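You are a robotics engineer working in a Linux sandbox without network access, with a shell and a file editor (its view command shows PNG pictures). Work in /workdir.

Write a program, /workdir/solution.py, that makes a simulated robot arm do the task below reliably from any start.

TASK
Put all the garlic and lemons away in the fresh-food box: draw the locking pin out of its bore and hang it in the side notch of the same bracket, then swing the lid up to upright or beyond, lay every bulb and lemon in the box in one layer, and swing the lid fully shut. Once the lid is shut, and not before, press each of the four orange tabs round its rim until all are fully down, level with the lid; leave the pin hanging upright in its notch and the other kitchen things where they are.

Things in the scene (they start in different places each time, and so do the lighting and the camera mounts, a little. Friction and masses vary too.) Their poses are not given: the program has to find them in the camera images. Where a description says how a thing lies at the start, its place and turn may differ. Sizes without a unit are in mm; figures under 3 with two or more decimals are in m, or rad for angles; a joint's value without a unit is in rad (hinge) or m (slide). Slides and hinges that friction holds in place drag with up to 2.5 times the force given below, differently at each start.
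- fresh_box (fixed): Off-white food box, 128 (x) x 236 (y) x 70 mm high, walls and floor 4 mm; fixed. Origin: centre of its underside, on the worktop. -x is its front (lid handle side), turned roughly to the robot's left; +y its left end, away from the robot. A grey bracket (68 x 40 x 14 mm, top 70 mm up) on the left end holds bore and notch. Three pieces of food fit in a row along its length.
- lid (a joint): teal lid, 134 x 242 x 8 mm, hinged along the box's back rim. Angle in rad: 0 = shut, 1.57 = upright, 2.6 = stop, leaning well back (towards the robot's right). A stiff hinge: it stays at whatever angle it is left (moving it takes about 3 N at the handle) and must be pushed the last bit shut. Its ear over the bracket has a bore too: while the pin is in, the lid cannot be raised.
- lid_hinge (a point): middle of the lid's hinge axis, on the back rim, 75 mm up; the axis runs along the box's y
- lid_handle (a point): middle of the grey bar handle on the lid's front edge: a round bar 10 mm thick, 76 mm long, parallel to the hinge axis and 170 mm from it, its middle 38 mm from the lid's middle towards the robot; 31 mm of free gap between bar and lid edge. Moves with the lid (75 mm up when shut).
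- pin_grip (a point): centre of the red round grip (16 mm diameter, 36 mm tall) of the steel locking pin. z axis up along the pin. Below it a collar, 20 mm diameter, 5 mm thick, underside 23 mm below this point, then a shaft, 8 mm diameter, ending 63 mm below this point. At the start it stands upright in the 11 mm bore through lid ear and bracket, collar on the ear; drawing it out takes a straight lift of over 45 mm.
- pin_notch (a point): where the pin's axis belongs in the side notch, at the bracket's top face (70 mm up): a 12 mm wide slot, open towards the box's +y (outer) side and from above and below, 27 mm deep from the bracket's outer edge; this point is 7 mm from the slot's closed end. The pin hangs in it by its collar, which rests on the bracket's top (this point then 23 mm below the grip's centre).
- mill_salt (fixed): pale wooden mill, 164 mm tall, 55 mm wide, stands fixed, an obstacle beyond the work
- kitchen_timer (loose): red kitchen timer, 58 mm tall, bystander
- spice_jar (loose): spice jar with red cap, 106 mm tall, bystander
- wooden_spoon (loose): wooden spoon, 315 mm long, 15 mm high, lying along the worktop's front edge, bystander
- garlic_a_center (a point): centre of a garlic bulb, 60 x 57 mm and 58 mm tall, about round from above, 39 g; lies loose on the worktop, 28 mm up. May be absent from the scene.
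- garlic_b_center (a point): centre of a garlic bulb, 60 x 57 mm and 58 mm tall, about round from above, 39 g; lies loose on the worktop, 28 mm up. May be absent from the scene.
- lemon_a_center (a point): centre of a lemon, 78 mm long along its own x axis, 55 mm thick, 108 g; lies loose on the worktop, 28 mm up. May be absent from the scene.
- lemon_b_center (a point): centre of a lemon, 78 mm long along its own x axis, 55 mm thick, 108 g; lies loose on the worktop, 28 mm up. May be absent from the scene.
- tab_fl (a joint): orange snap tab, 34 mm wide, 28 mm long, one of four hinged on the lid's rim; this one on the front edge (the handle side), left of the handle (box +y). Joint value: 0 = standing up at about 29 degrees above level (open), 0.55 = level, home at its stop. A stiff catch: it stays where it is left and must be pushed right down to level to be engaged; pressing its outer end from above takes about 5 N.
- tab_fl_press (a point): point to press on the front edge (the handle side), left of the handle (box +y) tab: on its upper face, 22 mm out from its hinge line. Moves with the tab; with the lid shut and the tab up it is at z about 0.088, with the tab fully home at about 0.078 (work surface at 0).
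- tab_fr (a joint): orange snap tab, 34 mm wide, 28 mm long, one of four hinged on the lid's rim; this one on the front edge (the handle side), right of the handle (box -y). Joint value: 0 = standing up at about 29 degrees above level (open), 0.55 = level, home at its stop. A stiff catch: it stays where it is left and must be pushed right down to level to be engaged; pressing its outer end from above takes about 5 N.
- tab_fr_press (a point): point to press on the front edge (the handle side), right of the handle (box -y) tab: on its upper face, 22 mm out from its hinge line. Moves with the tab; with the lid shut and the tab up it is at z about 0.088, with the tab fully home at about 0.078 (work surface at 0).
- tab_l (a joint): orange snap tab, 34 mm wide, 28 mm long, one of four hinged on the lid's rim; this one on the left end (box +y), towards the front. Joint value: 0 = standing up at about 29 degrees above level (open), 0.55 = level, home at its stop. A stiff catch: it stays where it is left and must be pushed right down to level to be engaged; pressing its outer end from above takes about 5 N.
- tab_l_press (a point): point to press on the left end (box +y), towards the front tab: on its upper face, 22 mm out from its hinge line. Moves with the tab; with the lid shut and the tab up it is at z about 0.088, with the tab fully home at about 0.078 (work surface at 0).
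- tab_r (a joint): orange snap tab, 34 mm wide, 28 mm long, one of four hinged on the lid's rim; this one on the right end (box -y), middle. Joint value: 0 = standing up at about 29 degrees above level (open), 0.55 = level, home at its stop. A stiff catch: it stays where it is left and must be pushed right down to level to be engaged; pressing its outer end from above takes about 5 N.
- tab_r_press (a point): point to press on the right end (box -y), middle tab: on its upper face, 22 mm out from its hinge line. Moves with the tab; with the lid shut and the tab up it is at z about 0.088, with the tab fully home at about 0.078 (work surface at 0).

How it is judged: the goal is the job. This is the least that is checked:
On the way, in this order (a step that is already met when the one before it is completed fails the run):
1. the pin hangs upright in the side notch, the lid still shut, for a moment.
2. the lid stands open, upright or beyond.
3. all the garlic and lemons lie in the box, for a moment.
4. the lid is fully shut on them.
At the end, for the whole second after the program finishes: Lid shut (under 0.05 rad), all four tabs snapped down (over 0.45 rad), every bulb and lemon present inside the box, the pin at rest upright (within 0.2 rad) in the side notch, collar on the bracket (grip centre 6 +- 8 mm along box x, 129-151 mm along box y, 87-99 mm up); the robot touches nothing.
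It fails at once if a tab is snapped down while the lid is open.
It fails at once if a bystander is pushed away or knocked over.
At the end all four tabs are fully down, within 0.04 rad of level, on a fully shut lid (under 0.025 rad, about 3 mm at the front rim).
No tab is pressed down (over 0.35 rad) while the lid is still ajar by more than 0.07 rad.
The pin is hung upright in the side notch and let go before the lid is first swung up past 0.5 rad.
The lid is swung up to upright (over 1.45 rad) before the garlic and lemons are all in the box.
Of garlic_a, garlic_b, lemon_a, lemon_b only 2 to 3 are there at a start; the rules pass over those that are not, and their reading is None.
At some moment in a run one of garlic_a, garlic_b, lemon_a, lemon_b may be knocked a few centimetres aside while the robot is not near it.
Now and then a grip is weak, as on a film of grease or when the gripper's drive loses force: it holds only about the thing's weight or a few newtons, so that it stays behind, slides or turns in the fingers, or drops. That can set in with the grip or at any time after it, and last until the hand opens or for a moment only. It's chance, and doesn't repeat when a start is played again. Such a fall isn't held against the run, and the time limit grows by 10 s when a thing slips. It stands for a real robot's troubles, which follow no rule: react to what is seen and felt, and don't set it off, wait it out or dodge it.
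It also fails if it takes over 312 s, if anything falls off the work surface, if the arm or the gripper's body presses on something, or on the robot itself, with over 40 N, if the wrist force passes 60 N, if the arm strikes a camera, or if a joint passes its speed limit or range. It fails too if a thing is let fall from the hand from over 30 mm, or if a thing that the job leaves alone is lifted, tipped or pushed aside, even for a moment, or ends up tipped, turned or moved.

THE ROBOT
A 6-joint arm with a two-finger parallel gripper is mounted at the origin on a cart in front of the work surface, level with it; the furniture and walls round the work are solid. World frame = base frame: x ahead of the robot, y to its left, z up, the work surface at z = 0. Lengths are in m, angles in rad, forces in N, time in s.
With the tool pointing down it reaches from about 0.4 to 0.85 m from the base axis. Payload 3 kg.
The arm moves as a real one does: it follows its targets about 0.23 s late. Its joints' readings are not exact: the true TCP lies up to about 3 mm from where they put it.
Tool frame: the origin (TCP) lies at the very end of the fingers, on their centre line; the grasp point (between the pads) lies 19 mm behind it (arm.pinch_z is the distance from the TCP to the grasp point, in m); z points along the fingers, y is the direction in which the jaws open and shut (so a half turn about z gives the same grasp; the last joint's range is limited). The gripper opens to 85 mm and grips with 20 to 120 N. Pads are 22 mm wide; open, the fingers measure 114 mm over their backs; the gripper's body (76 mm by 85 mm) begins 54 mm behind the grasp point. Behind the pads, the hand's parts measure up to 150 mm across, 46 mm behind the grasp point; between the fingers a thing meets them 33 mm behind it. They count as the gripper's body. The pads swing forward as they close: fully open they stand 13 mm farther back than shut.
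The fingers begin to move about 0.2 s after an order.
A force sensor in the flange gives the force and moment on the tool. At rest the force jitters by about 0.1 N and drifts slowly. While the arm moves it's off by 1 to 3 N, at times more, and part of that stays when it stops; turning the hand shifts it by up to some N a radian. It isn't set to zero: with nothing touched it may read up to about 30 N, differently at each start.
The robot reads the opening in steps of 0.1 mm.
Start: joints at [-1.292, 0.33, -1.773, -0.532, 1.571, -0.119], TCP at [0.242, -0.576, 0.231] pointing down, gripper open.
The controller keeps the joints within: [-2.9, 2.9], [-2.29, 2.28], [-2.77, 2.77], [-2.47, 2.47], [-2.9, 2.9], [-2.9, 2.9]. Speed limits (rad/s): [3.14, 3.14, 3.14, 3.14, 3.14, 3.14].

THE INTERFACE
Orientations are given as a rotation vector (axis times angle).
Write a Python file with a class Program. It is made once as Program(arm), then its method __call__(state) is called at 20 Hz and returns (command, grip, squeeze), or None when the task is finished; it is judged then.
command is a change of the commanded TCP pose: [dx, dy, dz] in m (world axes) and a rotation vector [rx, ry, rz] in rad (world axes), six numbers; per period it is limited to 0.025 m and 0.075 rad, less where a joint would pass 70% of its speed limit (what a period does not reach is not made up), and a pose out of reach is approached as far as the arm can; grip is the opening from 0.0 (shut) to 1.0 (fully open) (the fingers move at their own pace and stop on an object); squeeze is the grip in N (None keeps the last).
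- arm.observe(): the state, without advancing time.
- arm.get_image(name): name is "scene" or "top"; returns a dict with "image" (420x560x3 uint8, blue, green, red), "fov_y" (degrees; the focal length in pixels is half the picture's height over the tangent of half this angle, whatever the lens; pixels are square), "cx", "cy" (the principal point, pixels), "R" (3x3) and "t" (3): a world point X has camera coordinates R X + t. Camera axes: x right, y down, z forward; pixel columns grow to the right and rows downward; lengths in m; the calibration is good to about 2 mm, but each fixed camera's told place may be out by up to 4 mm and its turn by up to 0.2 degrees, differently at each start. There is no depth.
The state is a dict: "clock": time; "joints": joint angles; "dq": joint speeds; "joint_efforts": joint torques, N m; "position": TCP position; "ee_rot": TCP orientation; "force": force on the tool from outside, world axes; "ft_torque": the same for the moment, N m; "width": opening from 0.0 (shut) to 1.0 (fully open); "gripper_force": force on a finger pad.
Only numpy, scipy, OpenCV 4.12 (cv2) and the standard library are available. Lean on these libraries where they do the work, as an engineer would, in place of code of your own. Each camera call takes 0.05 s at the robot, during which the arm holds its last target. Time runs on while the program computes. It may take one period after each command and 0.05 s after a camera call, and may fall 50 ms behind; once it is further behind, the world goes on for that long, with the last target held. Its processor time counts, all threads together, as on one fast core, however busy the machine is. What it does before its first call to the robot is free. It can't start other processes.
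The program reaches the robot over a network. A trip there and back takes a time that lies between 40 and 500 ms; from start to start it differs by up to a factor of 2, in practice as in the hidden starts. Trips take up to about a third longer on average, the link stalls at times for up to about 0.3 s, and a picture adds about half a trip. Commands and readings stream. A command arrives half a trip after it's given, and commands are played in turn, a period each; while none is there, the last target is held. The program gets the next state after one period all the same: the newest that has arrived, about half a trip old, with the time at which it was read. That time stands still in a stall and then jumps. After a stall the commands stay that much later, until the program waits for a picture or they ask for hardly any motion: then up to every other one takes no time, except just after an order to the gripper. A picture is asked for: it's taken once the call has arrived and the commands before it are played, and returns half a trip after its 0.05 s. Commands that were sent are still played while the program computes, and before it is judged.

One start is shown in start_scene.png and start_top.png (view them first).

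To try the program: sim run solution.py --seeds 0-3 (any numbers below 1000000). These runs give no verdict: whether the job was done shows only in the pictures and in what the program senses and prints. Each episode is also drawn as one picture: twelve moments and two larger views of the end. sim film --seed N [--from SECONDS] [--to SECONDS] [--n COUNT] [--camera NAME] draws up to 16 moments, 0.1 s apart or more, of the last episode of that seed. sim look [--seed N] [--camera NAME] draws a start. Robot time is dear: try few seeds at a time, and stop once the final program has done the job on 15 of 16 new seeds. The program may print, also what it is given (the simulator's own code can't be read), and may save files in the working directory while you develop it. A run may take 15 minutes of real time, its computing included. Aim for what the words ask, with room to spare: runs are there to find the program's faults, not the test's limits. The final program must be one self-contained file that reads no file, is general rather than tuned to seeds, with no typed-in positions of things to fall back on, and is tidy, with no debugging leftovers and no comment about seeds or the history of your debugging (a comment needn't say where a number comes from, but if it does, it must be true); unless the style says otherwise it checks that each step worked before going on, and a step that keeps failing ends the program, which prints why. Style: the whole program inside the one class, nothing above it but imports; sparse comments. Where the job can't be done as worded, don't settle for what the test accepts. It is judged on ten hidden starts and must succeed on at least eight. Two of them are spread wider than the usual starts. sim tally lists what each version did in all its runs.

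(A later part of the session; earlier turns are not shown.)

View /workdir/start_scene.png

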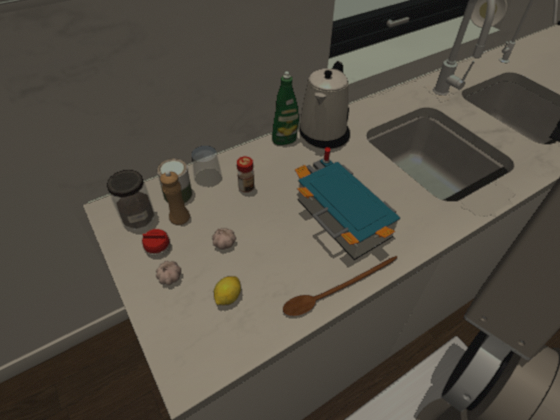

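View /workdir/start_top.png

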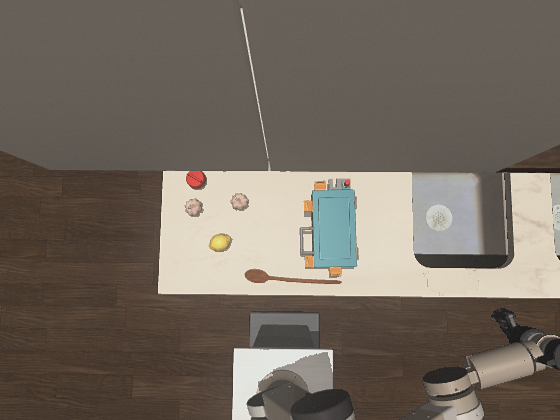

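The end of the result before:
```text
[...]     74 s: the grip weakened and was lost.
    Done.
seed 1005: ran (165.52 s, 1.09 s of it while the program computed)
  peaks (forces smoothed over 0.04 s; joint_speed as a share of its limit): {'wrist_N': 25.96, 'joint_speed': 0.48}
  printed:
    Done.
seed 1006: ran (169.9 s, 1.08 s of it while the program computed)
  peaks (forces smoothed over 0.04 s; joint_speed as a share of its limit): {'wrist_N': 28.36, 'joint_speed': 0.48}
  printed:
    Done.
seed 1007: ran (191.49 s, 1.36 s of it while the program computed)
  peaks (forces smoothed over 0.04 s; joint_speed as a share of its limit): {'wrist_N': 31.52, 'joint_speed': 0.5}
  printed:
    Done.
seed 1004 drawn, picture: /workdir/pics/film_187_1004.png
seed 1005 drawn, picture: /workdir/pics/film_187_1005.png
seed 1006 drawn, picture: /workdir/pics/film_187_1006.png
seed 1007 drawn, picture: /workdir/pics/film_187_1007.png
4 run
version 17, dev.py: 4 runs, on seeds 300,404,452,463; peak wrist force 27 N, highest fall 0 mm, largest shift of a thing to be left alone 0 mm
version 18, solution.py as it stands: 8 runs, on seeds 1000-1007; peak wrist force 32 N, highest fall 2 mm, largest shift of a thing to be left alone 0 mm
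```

View /workdir/pics/film_187_1004.png

View /workdir/pics/film_187_1005.png

View /workdir/pics/film_187_1006.png

View /workdir/pics/film_187_1007.png

```bash
cd /workdir && sim run solution.py --seeds 1008-1011; sim tally | tail -1
```

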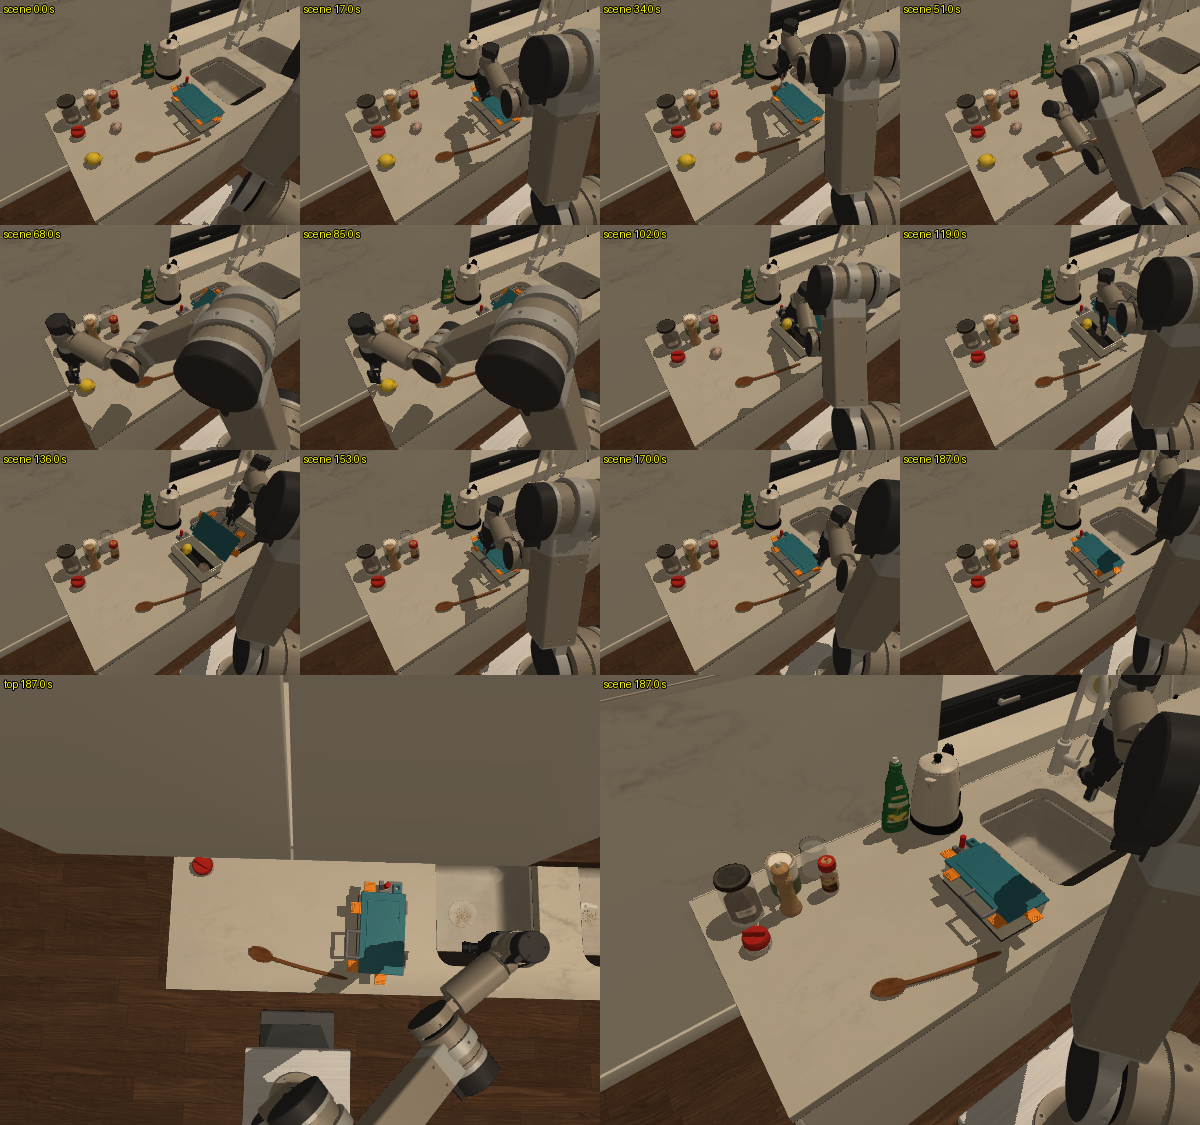

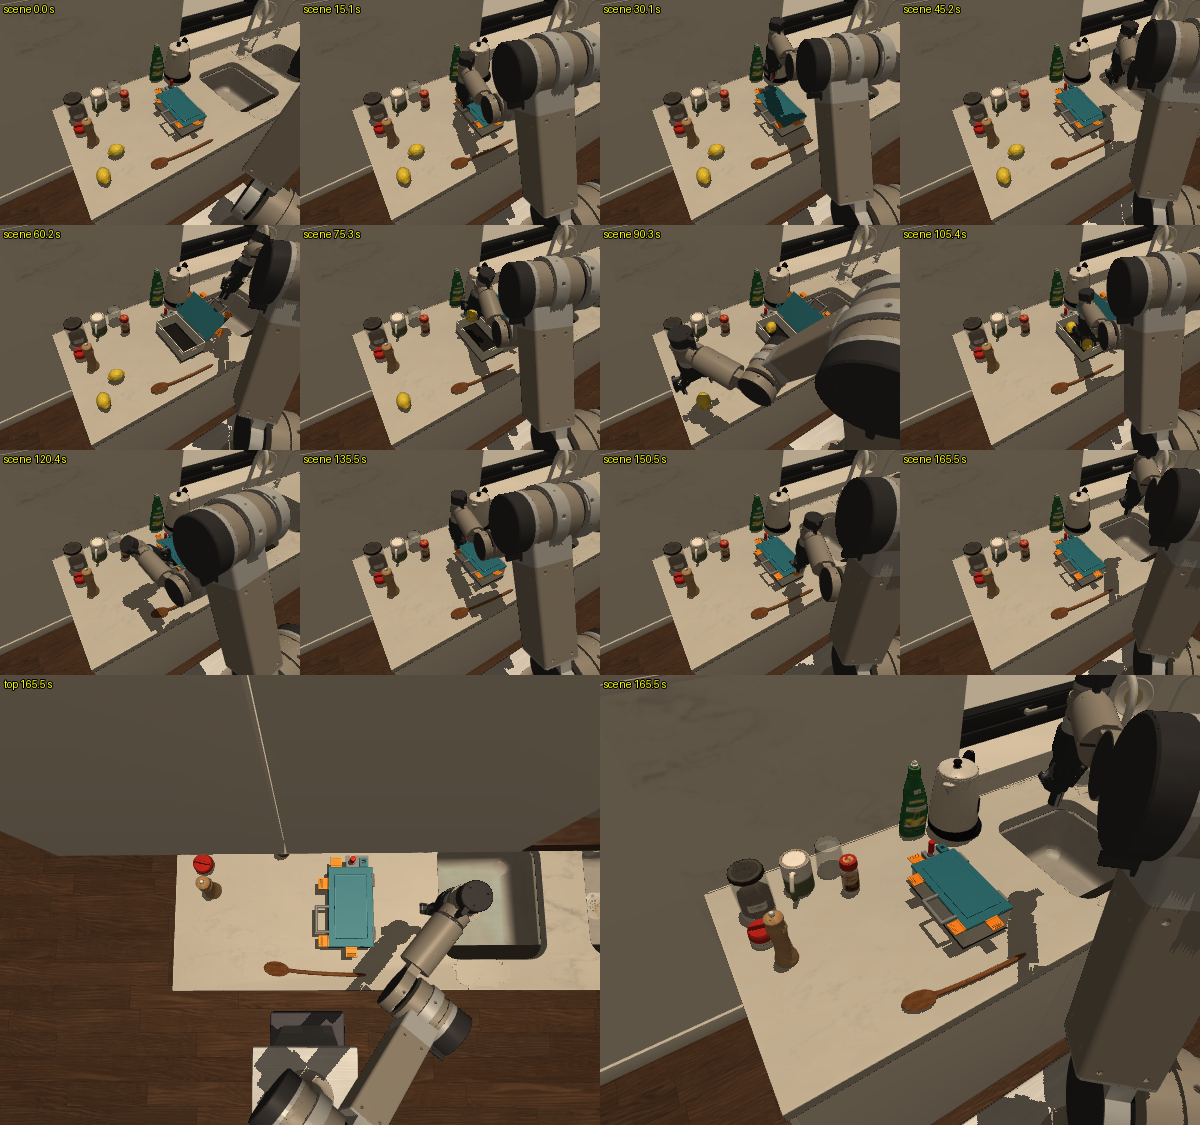

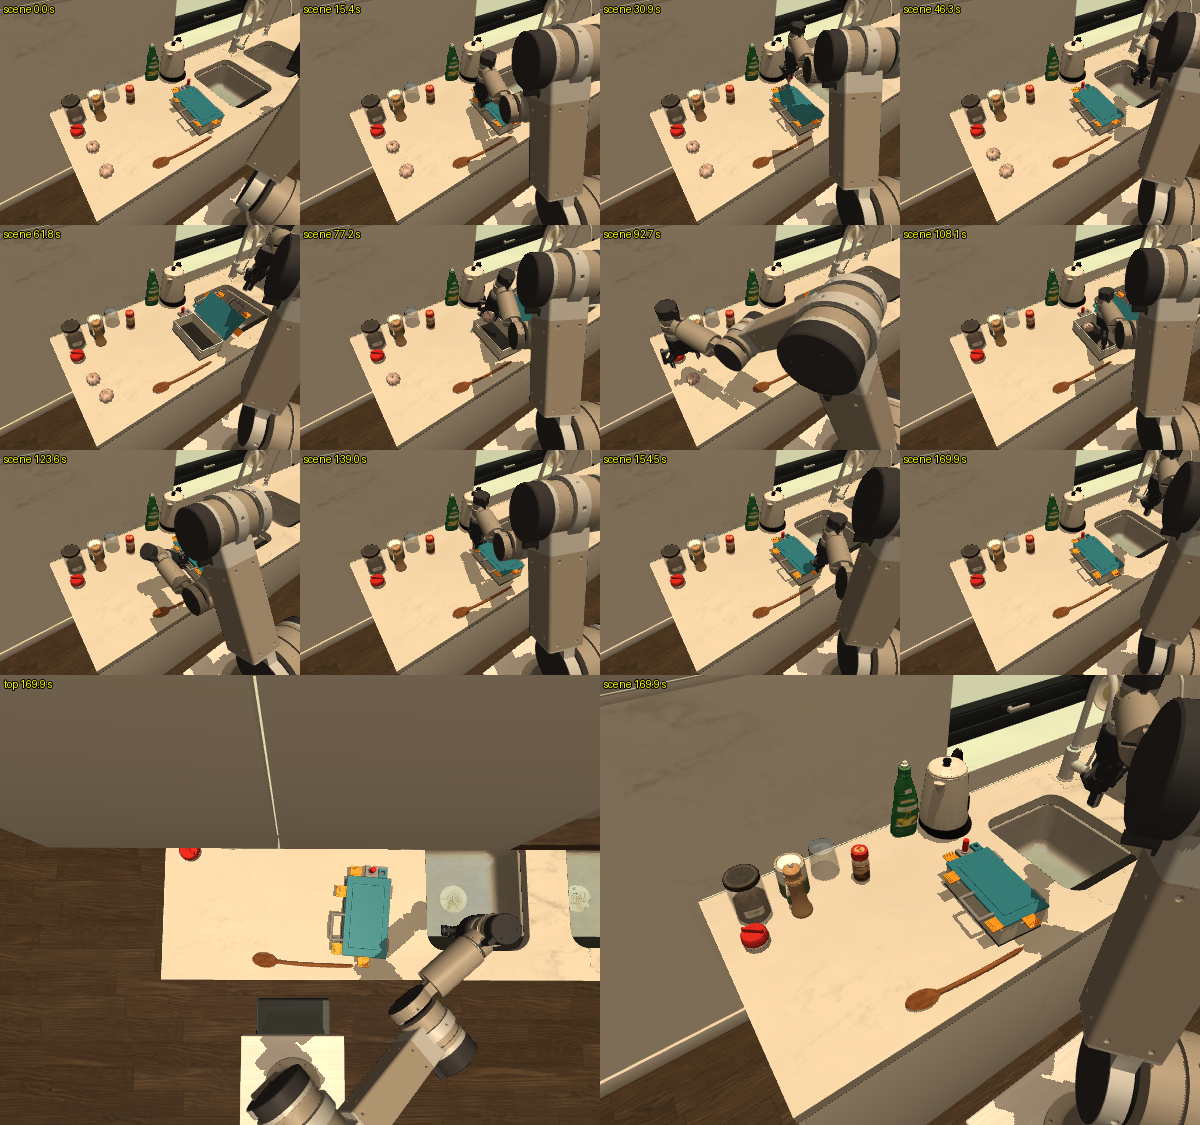

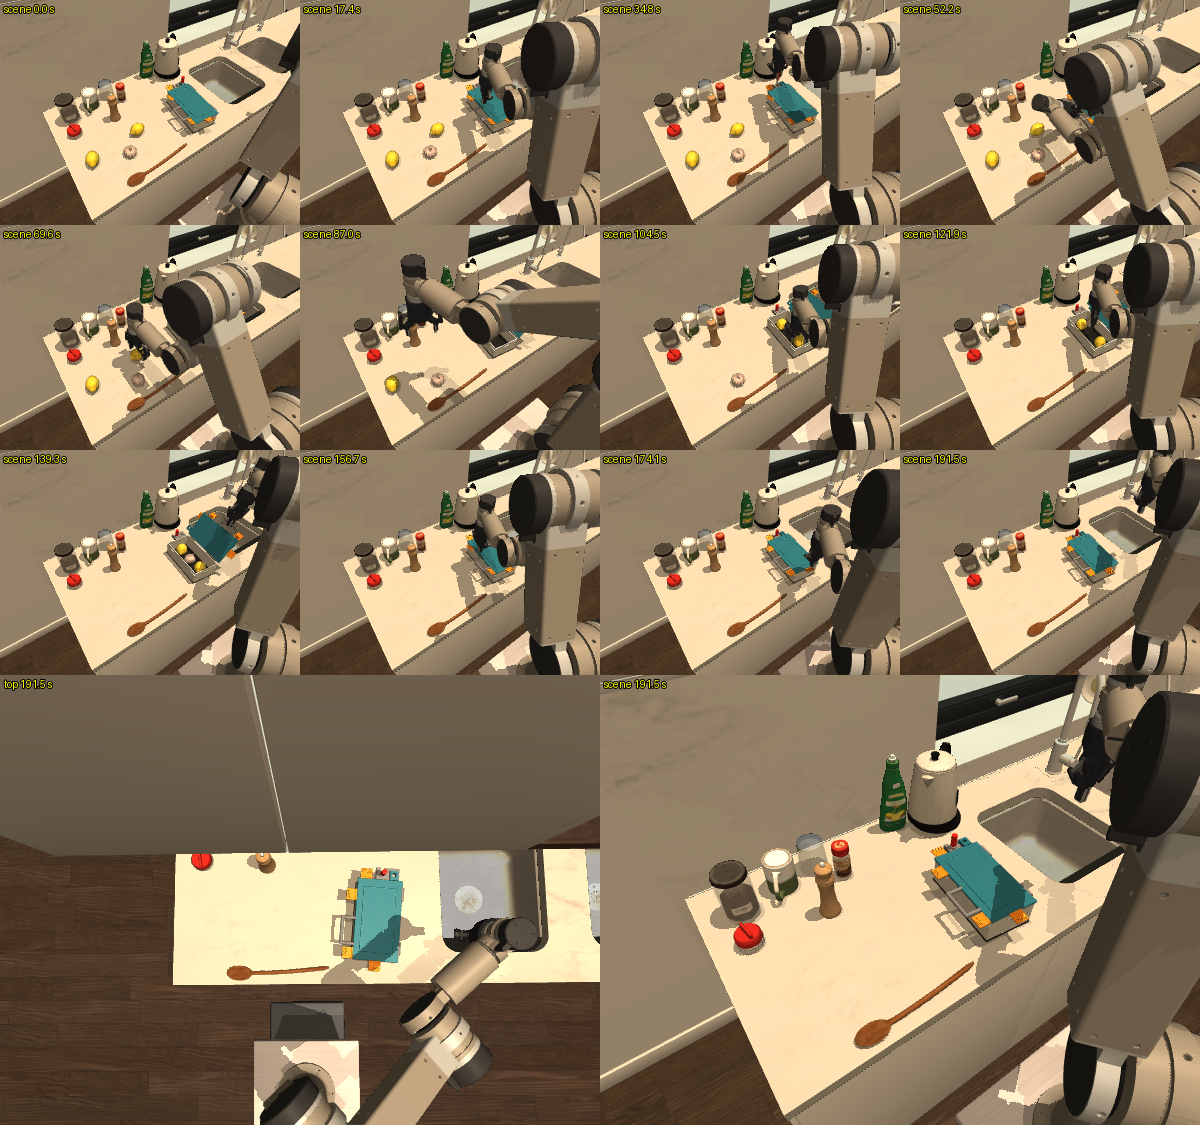

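```text
seed 1008: ran (166.87 s, 1.09 s of it while the program computed)
  peaks (forces smoothed over 0.04 s; joint_speed as a share of its limit): {'wrist_N': 27.81, 'joint_speed': 0.46}
  printed:
    Done.
seed 1009: ran (182.74 s, 1.16 s of it while the program computed)
  peaks (forces smoothed over 0.04 s; joint_speed as a share of its limit): {'wrist_N': 28.15, 'joint_speed': 0.46}
  printed:
    73 s: the grip weakened and was lost.
    Done.
seed 1010: ran (170.02 s, 1.16 s of it while the program computed)
  peaks (forces smoothed over 0.04 s; joint_speed as a share of its limit): {'wrist_N': 25.6, 'joint_speed': 0.52}
  printed:
    Done.
seed 1011: ran (164.68 s, 1.07 s of it while the program computed)
  peaks (forces smoothed over 0.04 s; joint_speed as a share of its limit): {'wrist_N': 27.36, 'joint_speed': 0.48}
  printed:
    Done.
seed 1008 drawn, picture: /workdir/pics/film_191_1008.png
seed 1009 drawn, picture: /workdir/pics/film_191_1009.png
seed 1010 drawn, picture: /workdir/pics/film_191_1010.png
seed 1011 drawn, picture: /workdir/pics/film_191_1011.png
4 run
version 18, solution.py as it stands: 12 runs, on seeds 1000-1011; peak wrist force 32 N, highest fall 2 mm, largest shift of a thing to be left alone 0 mm
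```

View /workdir/pics/film_191_1008.png

View /workdir/pics/film_191_1009.png

View /workdir/pics/film_191_1010.png

View /workdir/pics/film_191_1011.png

```bash
cd /workdir && sim run solution.py --seeds 1012-1015; sim tally | tail -1
```

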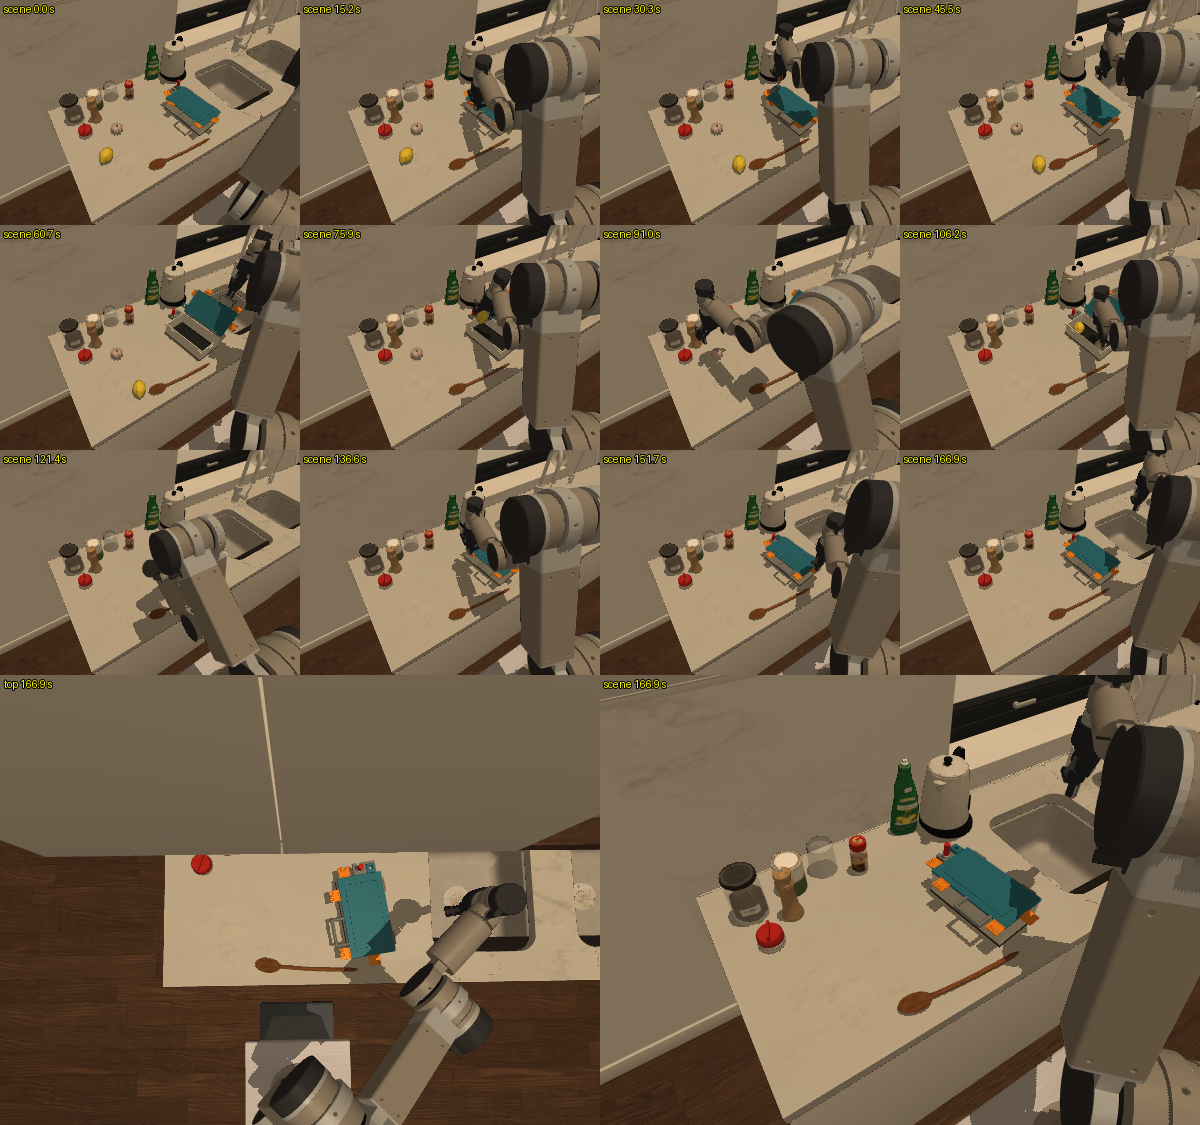

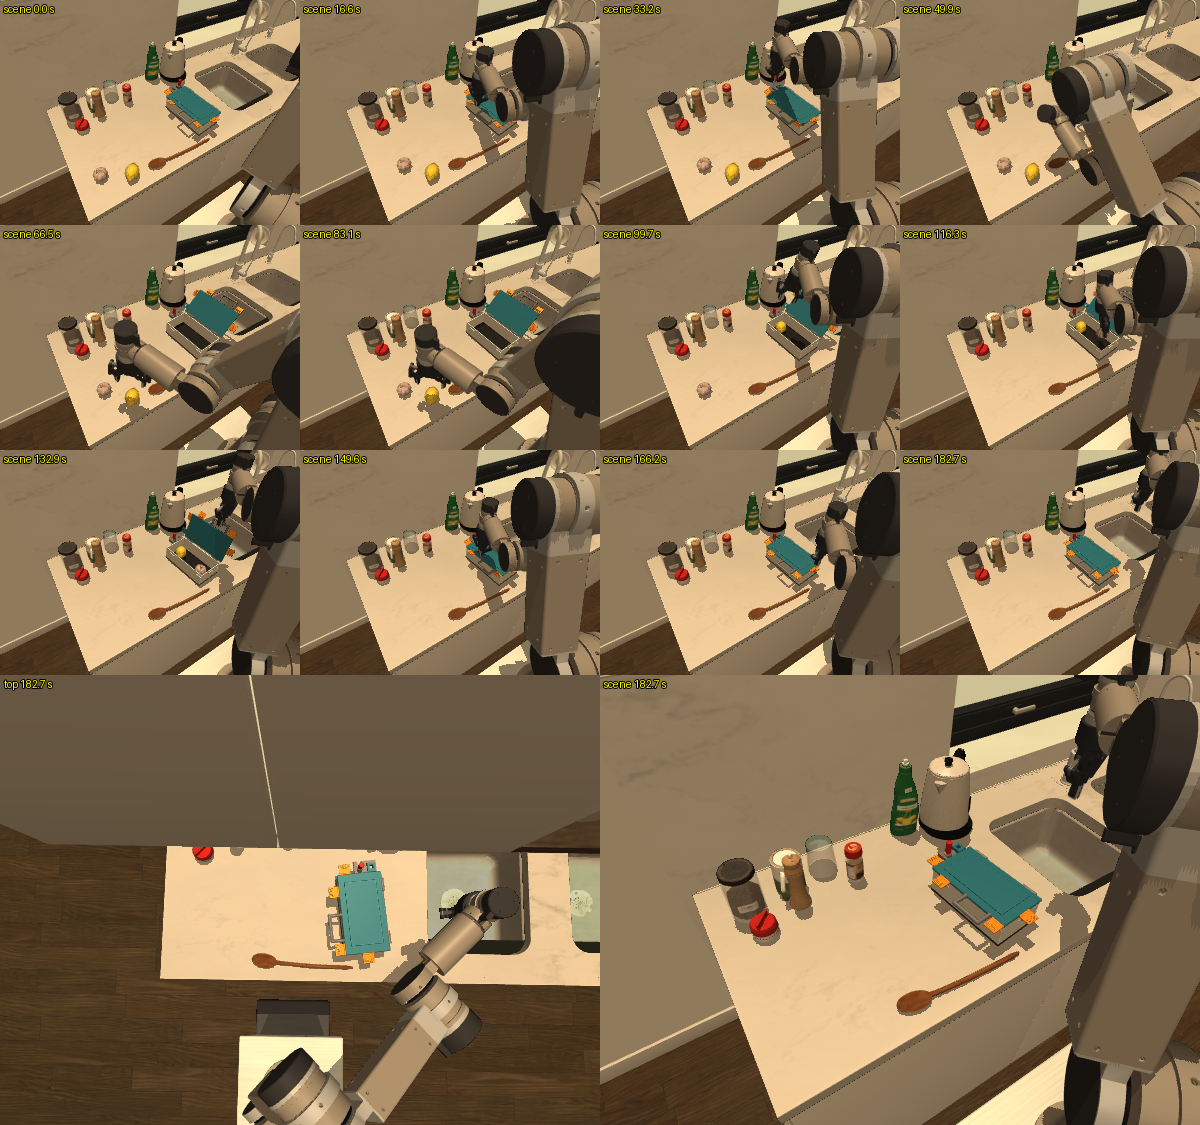

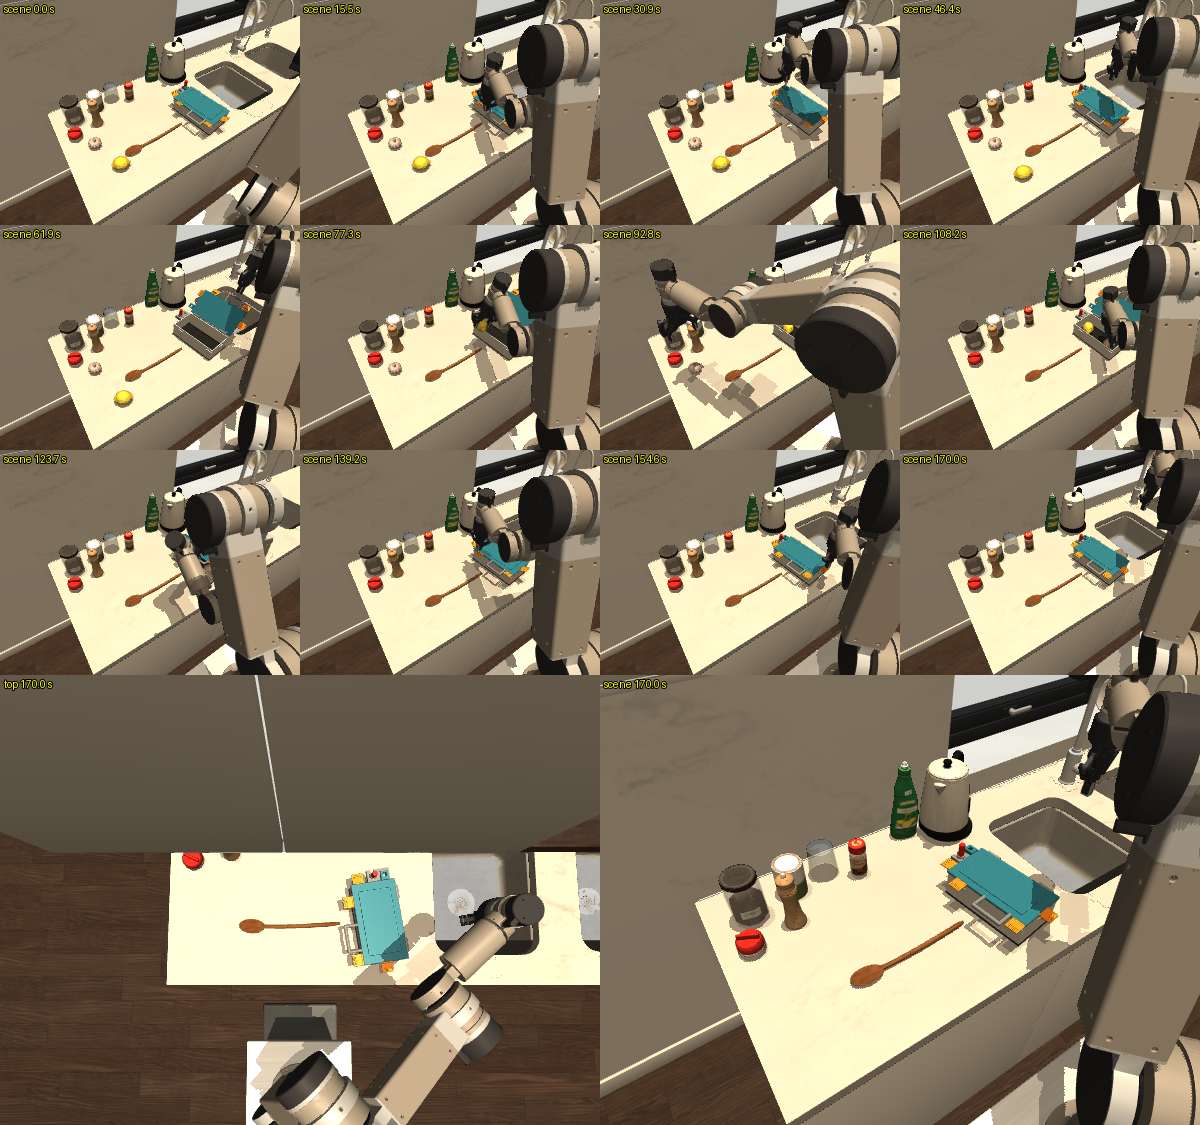

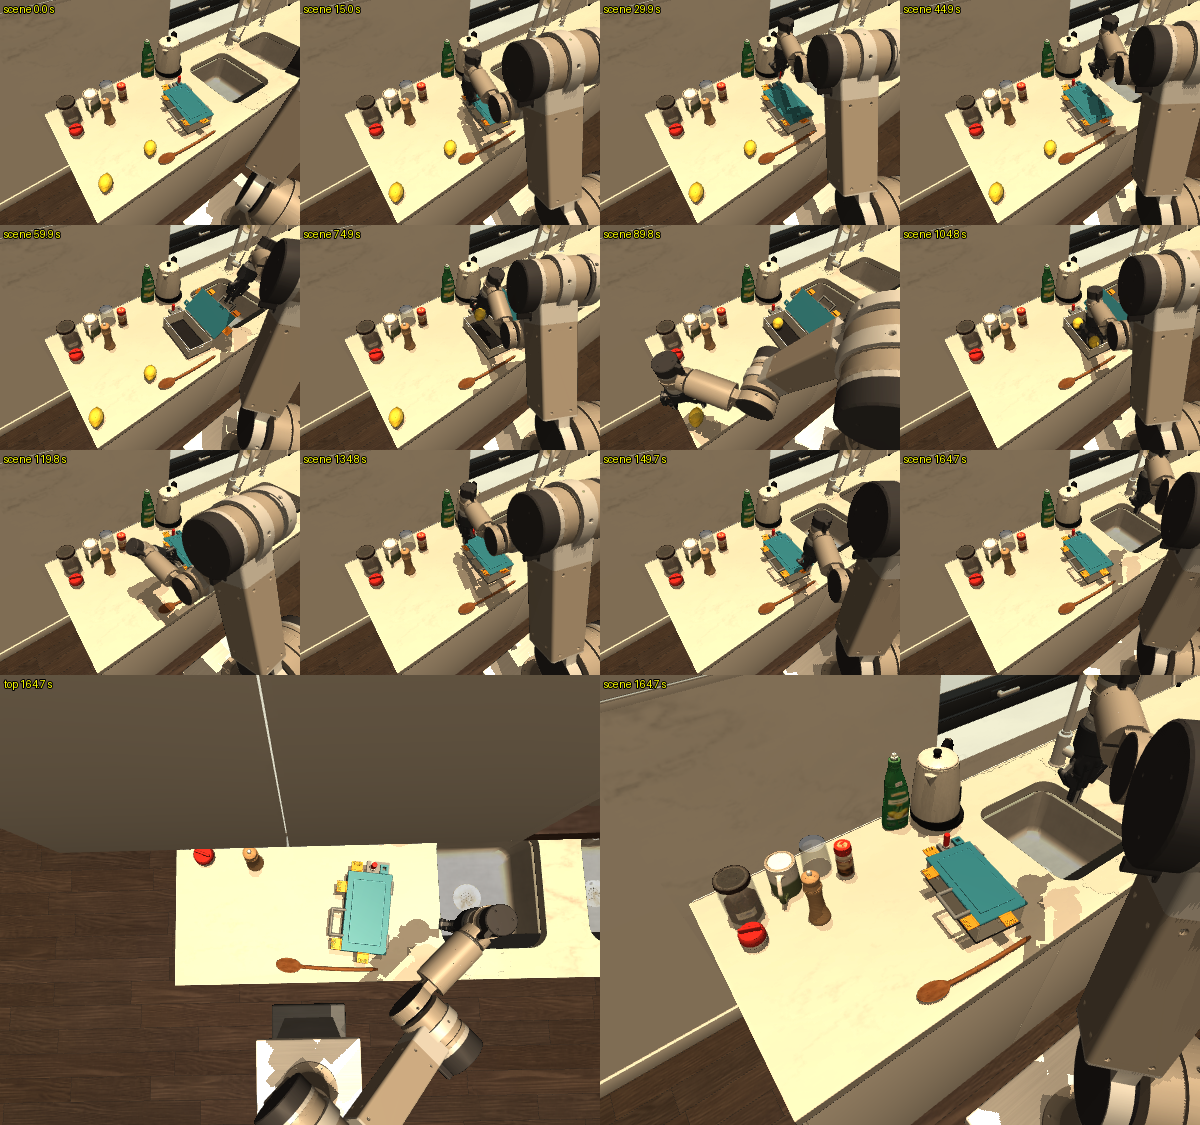

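```text
seed 1012: ran (193.02 s, 1.32 s of it while the program computed)
  peaks (forces smoothed over 0.04 s; joint_speed as a share of its limit): {'wrist_N': 28.13, 'joint_speed': 0.47}
  printed:
    Done.
seed 1013: ran (163.57 s, 1.04 s of it while the program computed)
  peaks (forces smoothed over 0.04 s; joint_speed as a share of its limit): {'wrist_N': 26.41, 'joint_speed': 0.47}
  printed:
    Done.
seed 1014: ran (212.12 s, 1.38 s of it while the program computed)
  peaks (forces smoothed over 0.04 s; joint_speed as a share of its limit): {'wrist_N': 28.5, 'joint_speed': 0.46}
  printed:
    38 s: the grip weakened.
    Done.
seed 1015: ran (167.2 s, 1.08 s of it while the program computed)
  peaks (forces smoothed over 0.04 s; joint_speed as a share of its limit): {'wrist_N': 27.2, 'joint_speed': 0.47}
  printed:
    43 s: the grip weakened.
    Done.
seed 1012 drawn, picture: /workdir/pics/film_195_1012.png
seed 1013 drawn, picture: /workdir/pics/film_195_1013.png
seed 1014 drawn, picture: /workdir/pics/film_195_1014.png
seed 1015 drawn, picture: /workdir/pics/film_195_1015.png
4 run
version 18, solution.py as it stands: 16 runs, on seeds 1000-1015; peak wrist force 32 N, highest fall 2 mm, largest shift of a thing to be left alone 0 mm
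```

View /workdir/pics/film_195_1012.png

View /workdir/pics/film_195_1013.png

View /workdir/pics/film_195_1014.png

View /workdir/pics/film_195_1015.png

```bash
cd /workdir && grep -n "note(\|open(\|seed" solution.py; wc -l solution.py; sim tally
```

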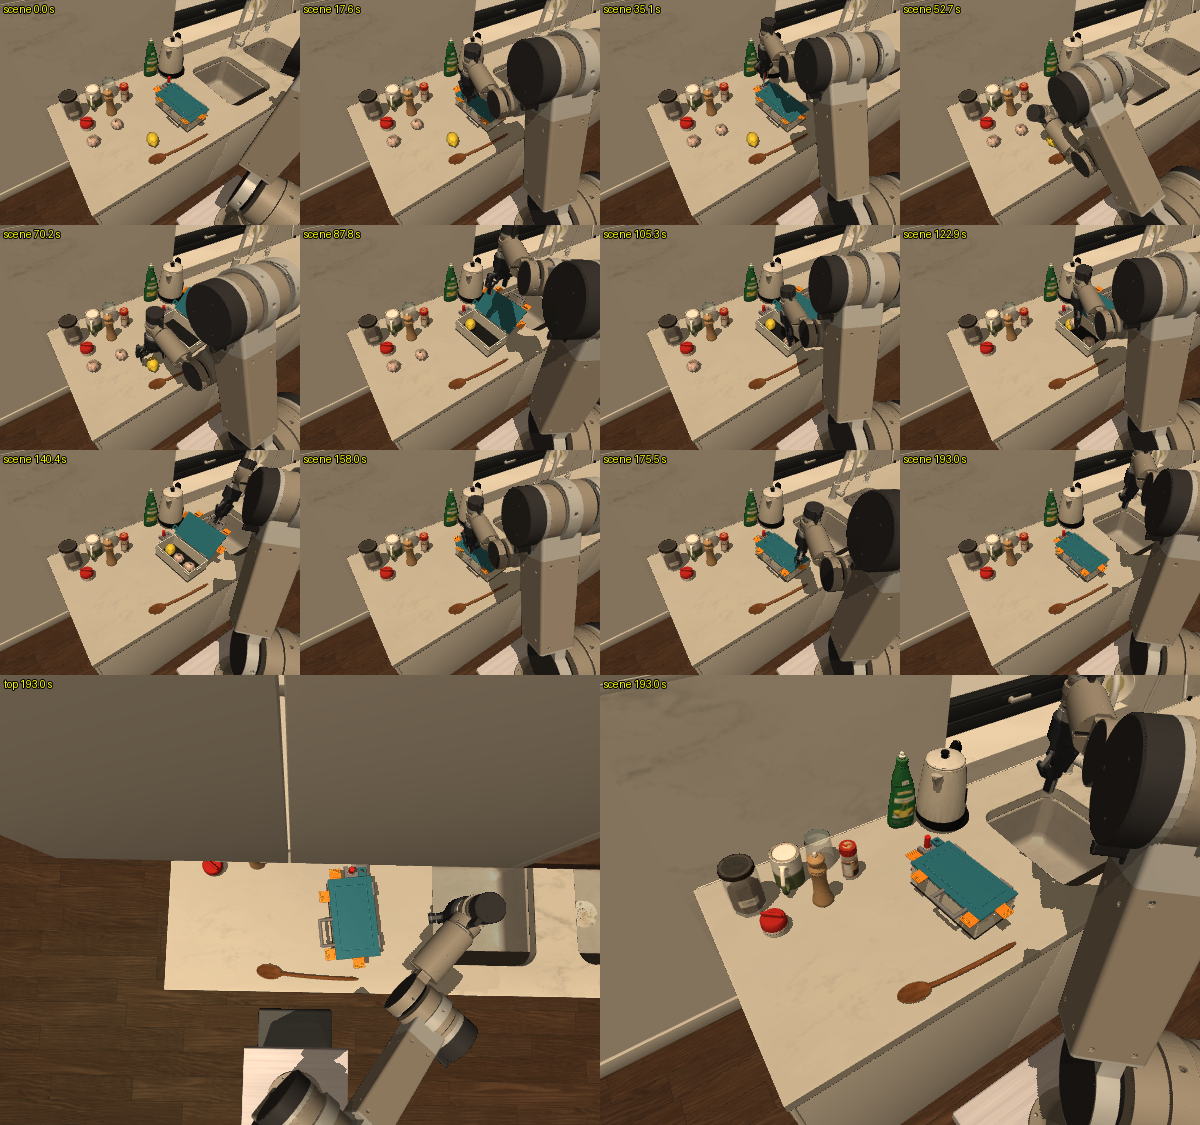

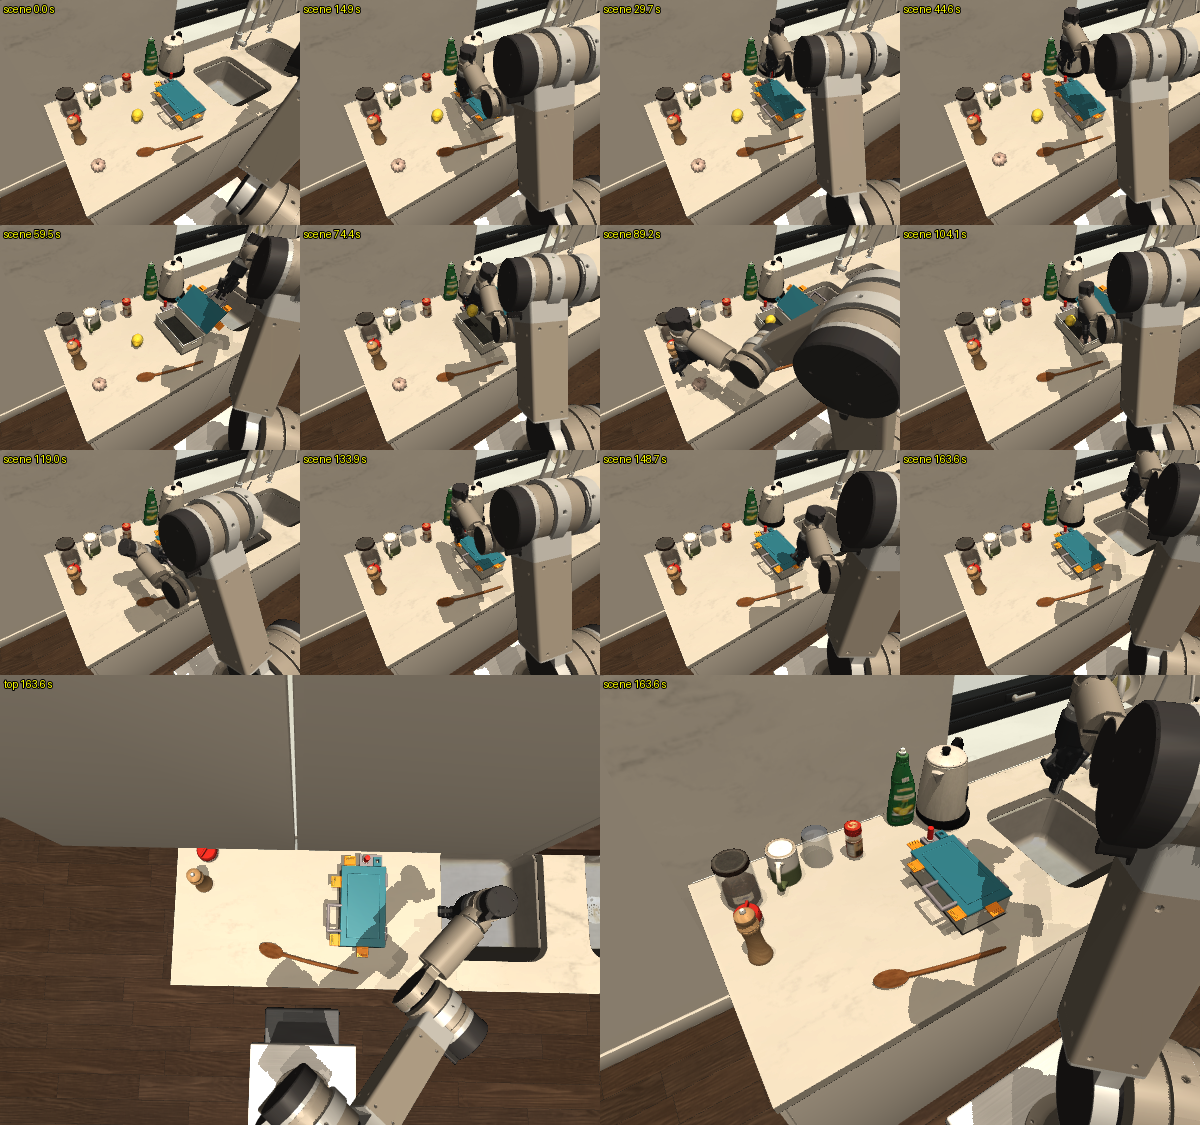

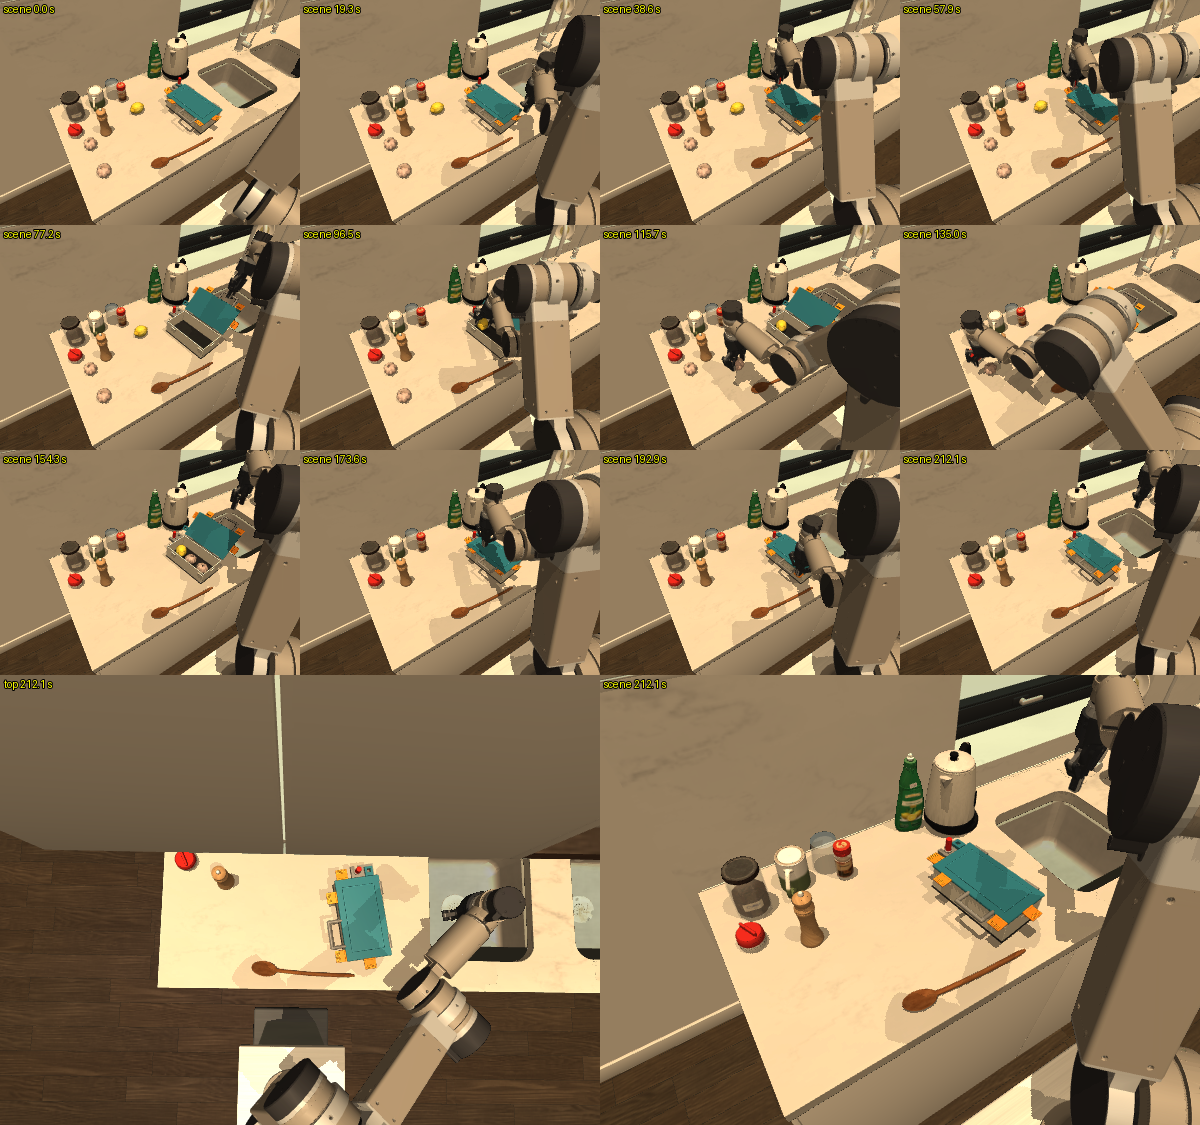

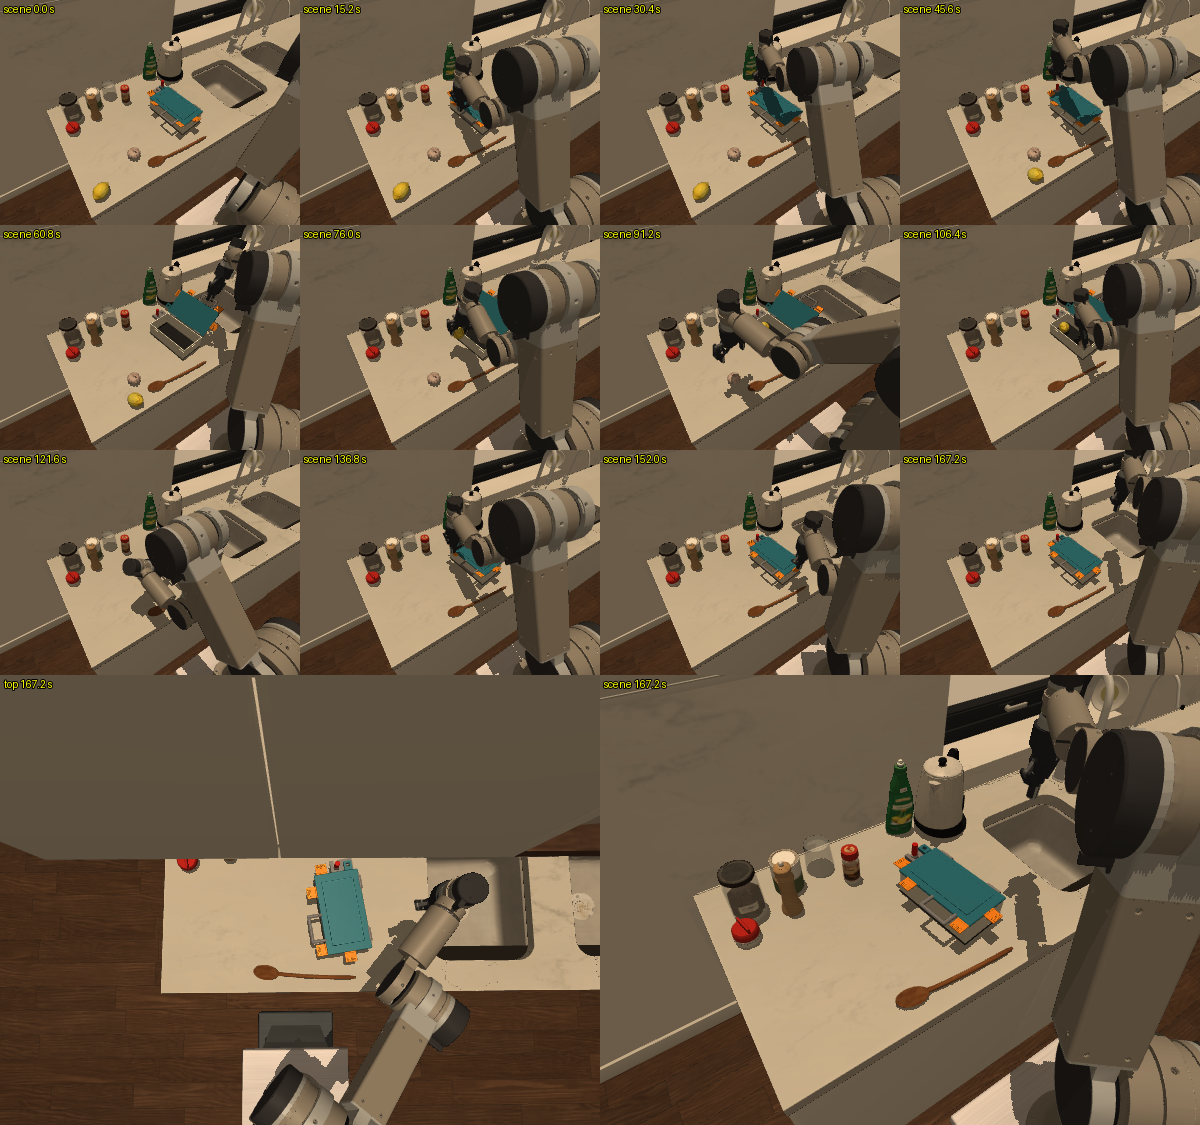

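```text
949 solution.py
versions 1-6: 148 runs
version 7, ex2.py: 1 runs, on seeds 3; peak wrist force 43 N, highest fall 0 mm, largest shift of a thing to be left alone 0 mm
version 8, ex2.py: 1 runs, on seeds 3; peak wrist force 61 N, highest fall 0 mm, largest shift of a thing to be left alone 0 mm
version 9, ex2.py: 1 runs, on seeds 3; peak wrist force 17 N, highest fall 0 mm, largest shift of a thing to be left alone 0 mm
version 10, dev.py: 1 runs, on seeds 3; peak wrist force 27 N, highest fall 0 mm, largest shift of a thing to be left alone 0 mm
version 11, dev.py: 4 runs, on seeds 4,8,18,21; peak wrist force 28 N, highest fall 0 mm, largest shift of a thing to be left alone 0 mm
version 12, dev.py: 8 runs, on seeds 100-107; peak wrist force 29 N, highest fall 0 mm, largest shift of a thing to be left alone 0 mm
version 13, inj.py: 1 runs, on seeds 200; peak wrist force 31 N, highest fall 85 mm, largest shift of a thing to be left alone 0 mm
version 14, inj.py: 1 runs, on seeds 200; peak wrist force 22 N, highest fall 46 mm, largest shift of a thing to be left alone 0 mm
version 15, inj.py: 1 runs, on seeds 103; peak wrist force 21 N, highest fall 0 mm, largest shift of a thing to be left alone 0 mm
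version 16, dev.py: 8 runs, on seeds 300-307; peak wrist force 30 N, highest fall 0 mm, largest shift of a thing to be left alone 0 mm
version 17, dev.py: 4 runs, on seeds 300,404,452,463; peak wrist force 27 N, highest fall 0 mm, largest shift of a thing to be left alone 0 mm
version 18, solution.py as it stands: 16 runs, on seeds 1000-1015; peak wrist force 32 N, highest fall 2 mm, largest shift of a thing to be left alone 0 mm
```

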